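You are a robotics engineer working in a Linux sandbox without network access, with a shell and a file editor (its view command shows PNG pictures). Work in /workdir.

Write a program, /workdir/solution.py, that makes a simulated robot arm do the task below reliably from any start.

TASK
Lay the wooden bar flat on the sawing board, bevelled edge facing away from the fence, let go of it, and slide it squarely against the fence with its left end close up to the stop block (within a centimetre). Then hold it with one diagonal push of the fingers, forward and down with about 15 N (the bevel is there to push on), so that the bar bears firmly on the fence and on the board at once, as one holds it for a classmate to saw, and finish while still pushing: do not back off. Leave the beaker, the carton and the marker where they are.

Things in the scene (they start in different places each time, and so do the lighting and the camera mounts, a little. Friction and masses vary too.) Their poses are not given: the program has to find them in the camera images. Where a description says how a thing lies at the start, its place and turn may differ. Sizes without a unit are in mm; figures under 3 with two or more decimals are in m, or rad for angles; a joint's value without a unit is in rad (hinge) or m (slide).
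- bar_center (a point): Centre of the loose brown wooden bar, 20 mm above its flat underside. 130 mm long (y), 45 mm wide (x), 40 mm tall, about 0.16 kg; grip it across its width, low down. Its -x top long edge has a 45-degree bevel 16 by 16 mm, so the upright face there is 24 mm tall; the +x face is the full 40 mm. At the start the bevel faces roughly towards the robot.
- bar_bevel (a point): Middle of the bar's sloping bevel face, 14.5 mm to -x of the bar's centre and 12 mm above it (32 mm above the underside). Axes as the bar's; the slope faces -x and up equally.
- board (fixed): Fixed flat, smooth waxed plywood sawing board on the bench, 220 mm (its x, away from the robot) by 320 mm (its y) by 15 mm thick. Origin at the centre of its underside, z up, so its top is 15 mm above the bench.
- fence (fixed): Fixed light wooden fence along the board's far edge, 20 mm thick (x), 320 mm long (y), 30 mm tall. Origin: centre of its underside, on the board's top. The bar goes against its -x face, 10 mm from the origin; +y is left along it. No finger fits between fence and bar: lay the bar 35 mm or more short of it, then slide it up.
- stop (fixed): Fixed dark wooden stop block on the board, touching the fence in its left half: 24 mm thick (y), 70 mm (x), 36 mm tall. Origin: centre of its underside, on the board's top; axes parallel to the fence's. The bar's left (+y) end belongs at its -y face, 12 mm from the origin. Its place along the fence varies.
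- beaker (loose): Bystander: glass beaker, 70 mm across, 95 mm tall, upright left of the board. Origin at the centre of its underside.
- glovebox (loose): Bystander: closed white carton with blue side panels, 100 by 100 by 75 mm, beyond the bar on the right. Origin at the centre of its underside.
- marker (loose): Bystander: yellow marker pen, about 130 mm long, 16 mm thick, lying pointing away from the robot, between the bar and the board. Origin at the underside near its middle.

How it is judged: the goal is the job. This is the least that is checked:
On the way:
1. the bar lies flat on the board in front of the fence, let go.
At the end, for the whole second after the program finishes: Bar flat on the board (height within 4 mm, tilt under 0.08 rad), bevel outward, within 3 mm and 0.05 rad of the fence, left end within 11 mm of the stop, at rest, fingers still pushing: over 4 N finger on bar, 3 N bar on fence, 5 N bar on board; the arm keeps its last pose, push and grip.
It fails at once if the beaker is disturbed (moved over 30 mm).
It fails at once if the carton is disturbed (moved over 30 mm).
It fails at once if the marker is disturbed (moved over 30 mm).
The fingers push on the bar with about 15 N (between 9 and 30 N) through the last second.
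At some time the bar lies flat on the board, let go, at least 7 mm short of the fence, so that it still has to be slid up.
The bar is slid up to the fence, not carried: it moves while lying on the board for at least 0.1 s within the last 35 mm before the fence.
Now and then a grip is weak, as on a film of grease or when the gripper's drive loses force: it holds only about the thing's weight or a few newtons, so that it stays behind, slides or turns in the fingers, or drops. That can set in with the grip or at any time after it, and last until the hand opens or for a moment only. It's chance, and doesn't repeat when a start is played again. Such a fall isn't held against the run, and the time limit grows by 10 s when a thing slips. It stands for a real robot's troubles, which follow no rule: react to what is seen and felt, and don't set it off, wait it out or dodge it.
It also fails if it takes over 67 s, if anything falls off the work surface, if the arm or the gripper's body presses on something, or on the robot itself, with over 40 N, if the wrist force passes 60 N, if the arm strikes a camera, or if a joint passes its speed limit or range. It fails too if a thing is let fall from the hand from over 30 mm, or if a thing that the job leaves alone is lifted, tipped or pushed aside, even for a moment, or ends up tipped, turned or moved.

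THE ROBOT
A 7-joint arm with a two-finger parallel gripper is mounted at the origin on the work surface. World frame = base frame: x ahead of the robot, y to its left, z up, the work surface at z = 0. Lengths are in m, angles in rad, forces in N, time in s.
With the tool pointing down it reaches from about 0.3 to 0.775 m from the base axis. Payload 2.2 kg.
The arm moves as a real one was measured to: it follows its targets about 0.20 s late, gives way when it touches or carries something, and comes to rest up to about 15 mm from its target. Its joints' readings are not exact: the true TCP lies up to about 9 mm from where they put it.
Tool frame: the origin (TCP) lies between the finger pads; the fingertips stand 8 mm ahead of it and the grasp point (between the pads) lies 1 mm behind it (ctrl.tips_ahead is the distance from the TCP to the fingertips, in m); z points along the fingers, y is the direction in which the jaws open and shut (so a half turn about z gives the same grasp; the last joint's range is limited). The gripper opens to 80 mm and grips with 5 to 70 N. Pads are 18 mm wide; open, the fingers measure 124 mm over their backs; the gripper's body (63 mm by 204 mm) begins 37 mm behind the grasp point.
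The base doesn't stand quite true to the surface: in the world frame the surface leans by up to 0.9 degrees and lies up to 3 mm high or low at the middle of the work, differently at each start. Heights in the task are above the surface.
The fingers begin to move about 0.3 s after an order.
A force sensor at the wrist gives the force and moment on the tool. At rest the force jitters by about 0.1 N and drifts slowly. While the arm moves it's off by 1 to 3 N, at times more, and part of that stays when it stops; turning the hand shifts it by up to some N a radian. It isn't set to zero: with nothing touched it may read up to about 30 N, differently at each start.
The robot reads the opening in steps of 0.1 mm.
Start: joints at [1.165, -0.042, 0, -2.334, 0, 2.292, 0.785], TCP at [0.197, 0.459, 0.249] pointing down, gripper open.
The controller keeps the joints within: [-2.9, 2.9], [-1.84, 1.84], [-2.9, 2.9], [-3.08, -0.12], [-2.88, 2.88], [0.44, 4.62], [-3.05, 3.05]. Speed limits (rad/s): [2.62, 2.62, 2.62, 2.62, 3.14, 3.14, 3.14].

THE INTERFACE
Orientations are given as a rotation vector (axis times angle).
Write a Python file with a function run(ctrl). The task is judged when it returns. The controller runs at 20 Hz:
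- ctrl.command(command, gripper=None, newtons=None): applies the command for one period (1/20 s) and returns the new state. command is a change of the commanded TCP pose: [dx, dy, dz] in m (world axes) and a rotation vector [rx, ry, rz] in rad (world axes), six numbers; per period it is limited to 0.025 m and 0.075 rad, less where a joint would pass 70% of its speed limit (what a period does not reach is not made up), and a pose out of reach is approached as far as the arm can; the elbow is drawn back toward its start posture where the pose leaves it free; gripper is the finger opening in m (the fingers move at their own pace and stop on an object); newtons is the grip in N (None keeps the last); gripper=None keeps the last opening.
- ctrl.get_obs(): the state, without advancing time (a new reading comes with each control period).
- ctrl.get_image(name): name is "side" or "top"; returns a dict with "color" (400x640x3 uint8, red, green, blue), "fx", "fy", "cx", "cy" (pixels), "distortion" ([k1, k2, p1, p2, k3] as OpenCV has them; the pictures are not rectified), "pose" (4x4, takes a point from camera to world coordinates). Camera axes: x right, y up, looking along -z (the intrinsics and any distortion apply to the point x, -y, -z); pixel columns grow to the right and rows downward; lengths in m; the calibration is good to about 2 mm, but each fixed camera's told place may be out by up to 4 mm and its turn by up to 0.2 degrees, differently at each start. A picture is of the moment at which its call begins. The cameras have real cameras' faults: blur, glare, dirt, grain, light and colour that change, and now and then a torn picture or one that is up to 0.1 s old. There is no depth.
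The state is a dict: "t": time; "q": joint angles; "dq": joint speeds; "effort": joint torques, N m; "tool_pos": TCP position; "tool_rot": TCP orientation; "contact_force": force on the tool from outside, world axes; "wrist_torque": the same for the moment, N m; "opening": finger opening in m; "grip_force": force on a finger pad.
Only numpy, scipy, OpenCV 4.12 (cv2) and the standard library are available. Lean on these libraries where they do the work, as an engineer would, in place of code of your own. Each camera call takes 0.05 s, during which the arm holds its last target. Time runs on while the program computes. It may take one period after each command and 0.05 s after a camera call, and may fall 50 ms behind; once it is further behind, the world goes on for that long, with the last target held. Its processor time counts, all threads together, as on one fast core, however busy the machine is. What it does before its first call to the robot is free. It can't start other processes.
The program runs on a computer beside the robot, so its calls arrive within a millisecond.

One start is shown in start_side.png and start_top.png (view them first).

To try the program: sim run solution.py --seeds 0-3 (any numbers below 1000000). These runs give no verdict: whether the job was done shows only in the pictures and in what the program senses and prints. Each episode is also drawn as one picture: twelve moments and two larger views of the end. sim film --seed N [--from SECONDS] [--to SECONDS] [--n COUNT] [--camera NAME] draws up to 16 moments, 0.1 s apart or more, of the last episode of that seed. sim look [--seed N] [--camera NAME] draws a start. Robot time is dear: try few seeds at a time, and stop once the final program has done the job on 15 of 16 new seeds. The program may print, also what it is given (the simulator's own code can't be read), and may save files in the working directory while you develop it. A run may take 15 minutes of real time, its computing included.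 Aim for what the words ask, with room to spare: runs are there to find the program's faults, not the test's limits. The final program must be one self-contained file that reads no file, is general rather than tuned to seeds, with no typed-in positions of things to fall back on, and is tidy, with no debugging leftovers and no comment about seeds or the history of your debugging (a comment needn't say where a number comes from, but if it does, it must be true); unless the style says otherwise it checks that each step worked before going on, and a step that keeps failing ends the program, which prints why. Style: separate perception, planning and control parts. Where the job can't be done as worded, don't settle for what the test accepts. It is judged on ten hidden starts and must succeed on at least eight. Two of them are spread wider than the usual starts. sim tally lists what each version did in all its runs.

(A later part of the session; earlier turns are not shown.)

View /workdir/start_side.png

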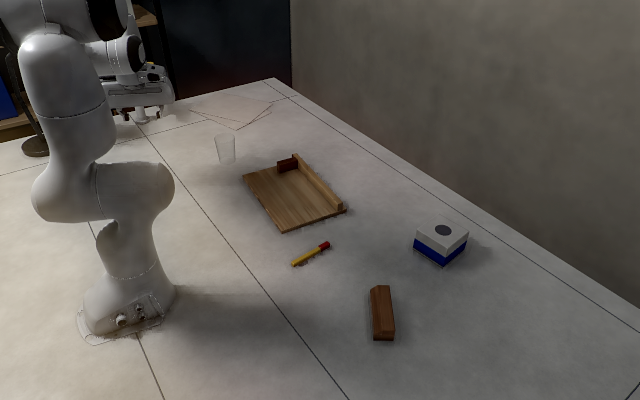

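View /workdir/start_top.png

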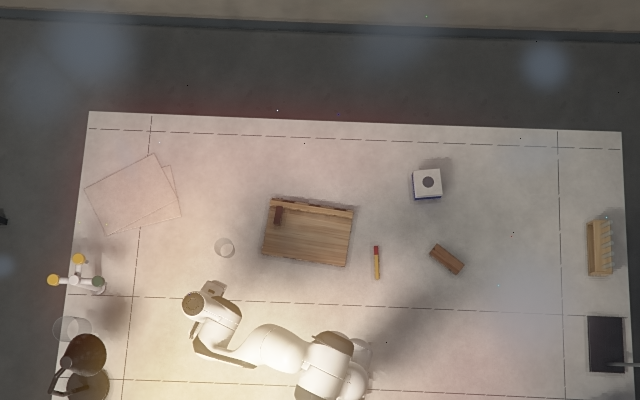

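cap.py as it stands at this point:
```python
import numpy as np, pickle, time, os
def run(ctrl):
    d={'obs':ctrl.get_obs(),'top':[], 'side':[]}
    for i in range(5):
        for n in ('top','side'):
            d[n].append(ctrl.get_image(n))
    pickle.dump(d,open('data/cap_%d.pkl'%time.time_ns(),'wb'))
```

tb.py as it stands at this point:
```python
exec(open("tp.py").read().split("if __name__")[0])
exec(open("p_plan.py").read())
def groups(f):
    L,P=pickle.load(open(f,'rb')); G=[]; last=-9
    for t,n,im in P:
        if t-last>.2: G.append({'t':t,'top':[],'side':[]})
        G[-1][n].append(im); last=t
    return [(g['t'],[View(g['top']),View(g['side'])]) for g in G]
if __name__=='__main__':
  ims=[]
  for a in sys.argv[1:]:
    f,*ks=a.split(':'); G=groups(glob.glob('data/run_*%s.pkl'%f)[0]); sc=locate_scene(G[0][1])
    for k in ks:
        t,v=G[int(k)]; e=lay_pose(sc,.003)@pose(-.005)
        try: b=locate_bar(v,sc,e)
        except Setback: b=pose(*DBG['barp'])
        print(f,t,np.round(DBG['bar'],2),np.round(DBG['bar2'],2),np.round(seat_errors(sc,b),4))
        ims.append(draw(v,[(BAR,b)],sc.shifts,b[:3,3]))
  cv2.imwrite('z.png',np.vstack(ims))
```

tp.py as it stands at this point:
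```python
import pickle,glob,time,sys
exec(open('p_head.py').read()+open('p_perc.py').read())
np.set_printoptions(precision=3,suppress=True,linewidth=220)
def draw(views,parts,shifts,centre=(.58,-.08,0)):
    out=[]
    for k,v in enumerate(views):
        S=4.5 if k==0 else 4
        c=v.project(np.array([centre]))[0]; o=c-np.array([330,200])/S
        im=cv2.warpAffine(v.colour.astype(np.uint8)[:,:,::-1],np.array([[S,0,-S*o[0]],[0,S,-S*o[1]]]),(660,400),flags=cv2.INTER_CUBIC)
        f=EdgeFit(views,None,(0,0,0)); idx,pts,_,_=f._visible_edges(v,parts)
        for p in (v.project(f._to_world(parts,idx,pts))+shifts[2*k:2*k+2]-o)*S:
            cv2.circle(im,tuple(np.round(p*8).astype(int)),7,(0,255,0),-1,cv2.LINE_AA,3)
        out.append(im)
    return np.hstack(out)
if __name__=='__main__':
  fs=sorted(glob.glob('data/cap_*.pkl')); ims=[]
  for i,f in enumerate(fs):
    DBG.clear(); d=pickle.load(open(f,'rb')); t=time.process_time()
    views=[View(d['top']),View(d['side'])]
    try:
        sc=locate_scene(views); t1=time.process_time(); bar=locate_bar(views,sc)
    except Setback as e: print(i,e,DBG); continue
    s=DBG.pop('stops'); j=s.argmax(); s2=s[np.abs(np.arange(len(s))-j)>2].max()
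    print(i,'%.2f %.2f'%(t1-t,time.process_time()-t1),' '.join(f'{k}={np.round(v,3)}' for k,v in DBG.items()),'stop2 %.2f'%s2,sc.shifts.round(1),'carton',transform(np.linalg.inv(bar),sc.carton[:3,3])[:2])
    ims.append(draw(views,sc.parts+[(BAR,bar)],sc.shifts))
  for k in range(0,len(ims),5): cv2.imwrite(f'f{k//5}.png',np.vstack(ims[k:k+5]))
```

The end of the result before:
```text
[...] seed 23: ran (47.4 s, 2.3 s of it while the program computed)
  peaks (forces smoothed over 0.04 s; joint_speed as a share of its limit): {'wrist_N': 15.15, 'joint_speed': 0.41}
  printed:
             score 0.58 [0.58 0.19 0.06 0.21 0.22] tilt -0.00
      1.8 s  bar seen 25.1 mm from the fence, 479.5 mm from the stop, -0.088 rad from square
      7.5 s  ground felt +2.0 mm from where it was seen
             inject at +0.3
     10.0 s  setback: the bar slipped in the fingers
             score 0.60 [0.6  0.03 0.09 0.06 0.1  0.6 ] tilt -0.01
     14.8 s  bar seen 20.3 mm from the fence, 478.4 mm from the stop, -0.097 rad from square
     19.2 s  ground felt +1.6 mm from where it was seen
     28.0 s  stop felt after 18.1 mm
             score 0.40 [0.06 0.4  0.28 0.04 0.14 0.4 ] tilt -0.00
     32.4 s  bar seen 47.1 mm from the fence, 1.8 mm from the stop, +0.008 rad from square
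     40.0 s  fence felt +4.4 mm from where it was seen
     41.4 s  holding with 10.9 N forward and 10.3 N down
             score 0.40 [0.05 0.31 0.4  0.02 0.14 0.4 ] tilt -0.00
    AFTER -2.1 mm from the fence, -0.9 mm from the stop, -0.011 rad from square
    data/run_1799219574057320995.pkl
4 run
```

```bash
cd /workdir; sed -i 's/range(5)/range(5)/' cap.py; sim run cap.py --seeds 100-147 | grep -c ran
cat > tall.py <<'E'
exec(open("tb.py").read().rsplit("if __name__==",1)[0])
from multiprocessing import Pool
def one(f):
    DBG.clear()
    if 'cap_' in f: d=pickle.load(open(f,'rb')); v=[View(d['top']),View(d['side'])]
    else: v=groups(f)[0][1]
    try:
        sc=locate_scene(v); b=BarFinder(sc).locate(v)
    except Setback as e: return f[-10:]+' FAIL %s %s'%(e,DBG),None
    s=DBG['stops']; j=s.argmax(); s2=s[np.abs(np.arange(len(s))-j)>3].max()
    g=plan_grasp(sc,b)
    if g is None:
        try: g='drag %s'%plan_drag(sc,b)[:2]
        except Failure: g='NOROOM'
    else: g='%.3f'%g[0]
    r=plan_route(sc,b,lay_pose(sc,.018)); sw=np.array([transform(pose(x,y,0,w),BAR_OUTLINE) for x,y,w in r])
    S=4.5
    return '%s brd %.2f stop %.3f %.2f m%.2f cart %s mark %.2f bar %.2f %s yaw %.2f %s rt %s'%(f[-10:-4],DBG['board'],*DBG['stop'][:2],s.max()-s2,np.round(DBG['carton'],2),DBG['marker'],DBG['bar2'],np.round([x[0] for x in DBG['bar']],2),yaw_of(b),g,np.round([gap(*sc.parts[k],sw).min()*1e3 for k in (1,3,4)])),cv2.resize(draw(v,sc.parts+[(BAR,b)],sc.shifts),None,fx=.75,fy=.75,interpolation=cv2.INTER_AREA)
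fs=sorted(glob.glob('data/cap_*'))+glob.glob('data/run_*967196.pkl')
with Pool(4) as p: R=p.map(one,fs)
for i,r in enumerate(R): print(i,r[0])
pickle.dump([r[1] for r in R],open('data/ims.pk','wb'))
E
sed -i 's/S=4.5 if k==0 else 4/S=2.6 if k==0 else 2/' tp.py; OMP_NUM_THREADS=1 python3 tall.py
```

```text
48
0 913655 brd 0.47 stop 0.136 0.60 m0.49 cart [0.31] mark 0.87 bar 0.61 [0.61 0.14 0.21 0.21 0.12] yaw -0.49 drag [-0.053  0.028] rt [37. 37. 55.]
1 845655 brd 0.50 stop 0.072 0.54 m0.58 cart [0.3] mark 0.57 bar 0.62 [0.62 0.21 0.06 0.2  0.07] yaw 0.38 0.000 rt [44. 69. 25.]
2 203301 brd 0.55 stop 0.077 0.66 m0.62 cart [0.3] mark 0.85 bar 0.61 [0.61 0.17 0.16 0.   0.15] yaw 0.40 0.000 rt [44. 81. 28.]
3 184947 brd 0.50 stop 0.106 0.66 m0.47 cart [0.28] mark 0.75 bar 0.62 [0.62 0.18 0.14 0.15 0.24] yaw 0.12 0.000 rt [43. 59. 44.]
4 367683 brd 0.43 stop 0.140 0.70 m0.64 cart [0.26] mark 0.67 bar 0.62 [0.62 0.25 0.25 0.26 0.25] yaw -0.02 0.000 rt [ 44. 124.  40.]
5 009413 brd 0.53 stop 0.116 0.68 m0.47 cart [0.31] mark 0.83 bar 0.65 [0.65 0.2  0.16 0.12 0.15] yaw 0.19 drag [-0.039 -0.008] rt [41. 54. 53.]
6 621620 brd 0.50 stop 0.078 0.67 m0.52 cart [0.29] mark 0.68 bar 0.62 [0.62 0.16 0.12 0.18 0.05] yaw 0.72 0.000 rt [35. 91. 10.]
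7 497920 brd 0.53 stop 0.103 0.74 m0.45 cart [0.28] mark 0.75 bar 0.67 [0.67 0.15 0.2  0.18 0.15] yaw -0.11 0.000 rt [31. 51. 32.]
8 863658 brd 0.55 stop 0.103 0.73 m0.67 cart [0.29] mark 0.77 bar 0.62 [0.62 0.16 0.11 0.15 0.12] yaw -0.58 0.000 rt [ 44. 196.  46.]
9 598254 brd 0.43 stop 0.100 0.59 m0.55 cart [0.26] mark 0.66 bar 0.62 [0.62 0.22 0.18 0.21 0.22] yaw -0.05 0.000 rt [35. 54. 22.]
10 701698 brd 0.48 stop 0.137 0.76 m0.59 cart [0.3] mark 0.63 bar 0.70 [0.7  0.14 0.17 0.13 0.17] yaw 0.04 0.000 rt [ 41. 109.  30.]
11 062515 brd 0.46 stop 0.129 0.67 m0.53 cart [0.32] mark 0.87 bar 0.68 [0.68 0.16 0.2  0.18 0.26] yaw -0.05 0.000 rt [ 35. 174.  17.]
12 617538 brd 0.50 stop 0.140 0.59 m0.15 cart [0.3] mark 0.75 bar 0.66 [0.66 0.16 0.15 0.18 0.24] yaw -0.44 0.000 rt [ 44. 102.  44.]
13 619412 brd 0.49 stop 0.112 0.56 m0.28 cart [0.24] mark 0.64 bar 0.63 [0.63 0.17 0.09 0.18 0.19] yaw 0.36 0.000 rt [ 37. 223.  23.]
14 813199 brd 0.47 stop 0.139 0.53 m0.37 cart [0.28] mark 0.52 bar 0.62 [0.62 0.22 0.16 0.25 0.09] yaw 0.08 0.000 rt [ 29. 110.  15.]
15 503705 brd 0.48 stop 0.109 0.47 m0.23 cart [0.26] mark 0.59 bar 0.64 [0.64 0.2  0.21 0.16 0.25] yaw -0.37 0.000 rt [ 44. 107.  39.]
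16 498502 brd 0.48 stop 0.124 0.74 m0.49 cart [0.31] mark 0.55 bar 0.63 [0.63 0.29 0.29 0.14 0.25] yaw 0.50 0.000 rt [44. 55. 27.]
17 842400 brd 0.51 stop 0.070 0.60 m0.41 cart [0.28] mark 0.79 bar 0.48 [0.31 0.48 0.2  0.12 0.14] yaw -0.42 0.000 rt [44. 58. 13.]
18 112491 brd 0.49 stop 0.134 0.68 m0.36 cart [0.3] mark 0.71 bar 0.57 [0.57 0.13 0.17 0.16 0.24] yaw 0.36 0.025 rt [44. 49. 72.]
19 556061 brd 0.43 stop 0.078 0.56 m0.35 cart [0.25] mark 0.64 bar 0.62 [0.62 0.18 0.25 0.17 0.18] yaw -0.58 0.005 rt [ 31. 118.  34.]
20 939885 brd 0.46 stop 0.082 0.77 m0.68 cart [0.28] mark 0.79 bar 0.63 [0.63 0.13 0.12 0.05 0.18] yaw 0.18 0.000 rt [ 35. 113.  52.]
21 628842 brd 0.52 stop 0.085 0.65 m0.48 cart [0.33] mark 0.79 bar 0.64 [0.64 0.16 0.17 0.14 0.13] yaw 0.04 0.000 rt [ 44. 117.  20.]
22 469682 brd 0.48 stop 0.101 0.61 m0.38 cart [0.33] mark 0.70 bar 0.66 [0.66 0.25 0.12 0.18 0.21] yaw -0.82 0.000 rt [44. 65. 81.]
23 067227 brd 0.52 stop 0.087 0.68 m0.36 cart [0.3] mark 0.40 bar 0.67 [0.67 0.15 0.09 0.17 0.26] yaw 0.82 0.000 rt [44. 72. 11.]
24 629226 brd 0.51 stop 0.127 0.68 m0.35 cart [0.26] mark 0.82 bar 0.68 [0.69 0.15 0.21 0.11 0.15] yaw 0.04 0.005 rt [38. 64. 30.]
25 738598 brd 0.49 stop 0.090 0.61 m0.37 cart [0.28] mark 0.67 bar 0.66 [0.66 0.13 0.17 0.12 0.16] yaw 0.19 0.000 rt [44. 99. 43.]
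26 550435 brd 0.46 stop 0.073 0.61 m0.36 cart [0.31] mark 0.49 bar 0.66 [0.65 0.21 0.18 0.21 0.15] yaw -0.08 0.000 rt [44. 87. 52.]
27 843552 brd 0.48 stop 0.125 0.71 m0.58 cart [0.27] mark 0.71 bar 0.72 [0.72 0.1  0.13 0.13 0.12] yaw 0.46 0.000 rt [42. 64. 13.]
28 803303 brd 0.53 stop 0.113 0.69 m0.36 cart [0.33] mark 0.76 bar 0.63 [0.63 0.16 0.17 0.17 0.13] yaw -0.74 0.000 rt [40. 41. 16.]
29 589071 brd 0.53 stop 0.101 0.64 m0.51 cart [0.3] mark 0.53 bar 0.60 [0.6  0.17 0.11 0.07 0.11] yaw 0.52 0.000 rt [ 44. 158.  98.]
30 640858 brd 0.48 stop 0.138 0.61 m0.41 cart [0.27] mark 0.47 bar 0.61 [0.61 0.17 0.17 0.16 0.22] yaw 0.27 0.000 rt [ 44. 147.  20.]
31 936486 brd 0.53 stop 0.083 0.67 m0.59 cart [0.3] mark 0.62 bar 0.69 [0.69 0.12 0.1  0.14 0.18] yaw 0.04 0.000 rt [ 44. 218.  30.]
32 129742 brd 0.51 stop 0.119 0.66 m0.60 cart [0.3] mark 0.88 bar 0.63 [0.63 0.16 0.22 0.18 0.17] yaw 0.17 0.000 rt [ 44. 146.  60.]
33 670488 brd 0.48 stop 0.120 0.78 m0.55 cart [0.3] mark 0.63 bar 0.64 [0.64 0.15 0.15 0.17 0.11] yaw -0.19 0.000 rt [ 22. 167.  -7.]
34 009438 brd 0.47 stop 0.077 0.41 m0.30 cart [0.31] mark 0.48 bar 0.63 [0.63 0.16 0.21 0.18 0.1 ] yaw 0.42 0.000 rt [44. 48. 29.]
35 901793 brd 0.50 stop 0.099 0.67 m0.56 cart [0.29] mark 0.79 bar 0.57 [0.58 0.12 0.24 0.16 0.15] yaw 0.07 drag [-0.07  -0.005] rt [44. 35. 69.]
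36 573566 brd 0.55 stop 0.109 0.64 m0.51 cart [0.3] mark 0.83 bar 0.60 [0.6  0.13 0.14 0.17 0.09] yaw 0.52 0.000 rt [40. 90. 30.]
37 370578 brd 0.45 stop 0.105 0.47 m0.34 cart [0.22] mark 0.52 bar 0.50 [0.5  0.15 0.15 0.16 0.17] yaw 0.09 0.000 rt [ 44. 136.  49.]
38 535882 brd 0.49 stop 0.131 0.66 m0.46 cart [0.36] mark 0.73 bar 0.60 [0.6  0.17 0.17 0.06 0.18] yaw 0.29 0.000 rt [ 37. 161.  97.]
39 032521 brd 0.46 stop 0.138 0.79 m0.42 cart [0.26] mark 0.89 bar 0.67 [0.67 0.22 0.05 0.11 0.23] yaw -0.25 -0.030 rt [28. 54.  9.]
40 053675 brd 0.52 stop 0.113 0.56 m0.52 cart [0.3] mark 0.64 bar 0.61 [0.6  0.12 0.18 0.14 0.14] yaw -0.66 0.000 rt [ 44. 103.  48.]
41 064501 brd 0.51 stop 0.072 0.66 m0.58 cart [0.28] mark 0.66 bar 0.66 [0.66 0.17 0.25 0.16 0.1 ] yaw -0.05 0.000 rt [44. 87. 25.]
42 279091 brd 0.52 stop 0.133 0.63 m0.37 cart [0.29] mark 0.79 bar 0.65 [0.65 0.16 0.1  0.13 0.21] yaw -0.20 0.000 rt [34. 40. 46.]
43 531380 brd 0.37 stop 0.133 0.52 m0.41 cart [0.25] mark 0.58 bar 0.46 [0.17 0.46 0.18 0.17 0.14] yaw 0.45 0.000 rt [44. 81. 96.]
44 444172 brd 0.53 stop 0.093 0.62 m0.42 cart [0.28] mark 0.73 bar 0.64 [0.63 0.17 0.16 0.17 0.14] yaw -0.25 drag [-0.029 -0.008] rt [44. 66. 32.]
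45 459115 brd 0.52 stop 0.078 0.62 m0.47 cart [0.33] mark 0.76 bar 0.58 [0.58 0.16 0.09 0.12 0.17] yaw -0.54 0.000 rt [38. 88. 27.]
46 260964 brd 0.52 stop 0.077 0.69 m0.57 cart [0.33] mark 0.83 bar 0.66 [0.66 0.16 0.11 0.2  0.12] yaw 0.23 0.000 rt [ 44. 116.  74.]
47 824407 brd 0.50 stop 0.073 0.59 m0.47 cart [0.25] mark 0.68 bar 0.52 [0.52 0.22 0.21 0.25 0.22] yaw 0.14 drag [-0.05  -0.007] rt [44. 40. 48.]
48 598755 brd 0.48 stop 0.098 0.66 m0.30 cart [0.31] mark 0.89 bar 0.62 [0.62 0.15 0.13 0.21 0.13] yaw -0.41 0.000 rt [44. 95. 49.]
49 928435 brd 0.52 stop 0.090 0.69 m0.70 cart [0.29] mark 0.79 bar 0.67 [0.67 0.12 0.21 0.04 0.16] yaw 0.04 0.000 rt [ 44. 119.  34.]
50 006860 brd 0.52 stop 0.070 0.71 m0.60 cart [0.32] mark 0.70 bar 0.64 [0.64 0.17 0.11 0.11 0.18] yaw 0.04 0.000 rt [44. 60. 44.]
51 763783 brd 0.53 stop 0.130 0.63 m0.17 cart [0.29] mark 0.78 bar 0.65 [0.65 0.17 0.14 0.14 0.17] yaw -0.32 0.000 rt [40. 36. 19.]
52 198508 brd 0.50 stop 0.089 0.56 m0.54 cart [0.28] mark 0.77 bar 0.65 [0.65 0.19 0.19 0.19 0.2 ] yaw -0.43 0.000 rt [ 31. 102.   8.]
53 415657 brd 0.52 stop 0.113 0.62 m0.53 cart [0.26] mark 0.78 bar 0.64 [0.64 0.15 0.13 0.14 0.  ] yaw 0.09 0.000 rt [43. 85. 26.]
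54 321913 brd 0.50 stop 0.093 0.46 m0.34 cart [0.28] mark 0.74 bar 0.59 [0.6  0.18 0.14 0.21 0.19] yaw -0.71 0.000 rt [44. 93. 31.]
55 984494 brd 0.44 stop 0.110 0.42 m0.38 cart [0.27] mark 0.57 bar 0.55 [0.55 0.17 0.16 0.16 0.15] yaw -0.14 drag [-0.05   0.007] rt [44. 43. 22.]
56 789358 brd 0.55 stop 0.127 0.64 m0.42 cart [0.3] mark 0.80 bar 0.70 [0.7  0.14 0.11 0.18 0.17] yaw 0.08 0.000 rt [ 44. 115.  31.]
57 129482 brd 0.46 stop 0.104 0.58 m0.38 cart [0.27] mark 0.52 bar 0.53 [0.53 0.18 0.17 0.21 0.09] yaw 0.33 0.000 rt [ 44. 102.  32.]
58 623579 brd 0.51 stop 0.115 0.70 m0.44 cart [0.29] mark 0.80 bar 0.63 [0.63 0.18 0.14 0.15 0.1 ] yaw -0.46 0.000 rt [ 44. 122.  35.]
59 129413 brd 0.48 stop 0.122 0.67 m0.52 cart [0.29] mark 0.77 bar 0.55 [0.55 0.21 0.11 0.11 0.23] yaw -0.50 0.000 rt [41. 29.  6.]
60 518849 brd 0.38 stop 0.138 0.53 m0.29 cart [0.29] mark 0.56 bar 0.63 [0.63 0.25 0.1  0.09 0.16] yaw -0.39 0.000 rt [28. 96. 30.]
61 940150 brd 0.50 stop 0.101 0.50 m0.44 cart [0.29] mark 0.75 bar 0.68 [0.68 0.23 0.18 0.18 0.28] yaw -0.33 0.000 rt [44. 81. 64.]
62 348971 brd 0.50 stop 0.122 0.65 m0.44 cart [0.31] mark 0.84 bar 0.64 [0.64 0.15 0.15 0.26 0.11] yaw -0.35 0.000 rt [38. 73. 25.]
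63 014431 brd 0.50 stop 0.078 0.71 m0.51 cart [0.24] mark 0.67 bar 0.65 [0.65 0.16 0.2  0.13 0.18] yaw 0.47 0.000 rt [44. 98. 66.]
64 284335 brd 0.51 stop 0.080 0.69 m0.67 cart [0.32] mark 0.75 bar 0.67 [0.67 0.13 0.15 0.19 0.1 ] yaw -0.26 0.000 rt [44. 30. 90.]
65 831143 brd 0.48 stop 0.132 0.67 m0.51 cart [0.27] mark 0.56 bar 0.54 [0.54 0.16 0.18 0.09 0.18] yaw 0.59 0.000 rt [29. 43. -7.]
66 084468 brd 0.52 stop 0.074 0.64 m0.52 cart [0.31] mark 0.70 bar 0.65 [0.65 0.19 0.14 0.26 0.12] yaw -0.01 0.000 rt [44. 86. 16.]
67 547241 brd 0.47 stop 0.075 0.41 m0.29 cart [0.28] mark 0.65 bar 0.66 [0.66 0.21 0.17 0.24 0.2 ] yaw 0.89 0.000 rt [44. 53. 28.]
68 967196 brd 0.43 stop 0.108 0.68 m0.64 cart [0.31] mark 0.92 bar 0.50 [0.23 0.21 0.12 0.15 0.5 ] yaw 0.63 0.000 rt [ 43. 149.  25.]
```

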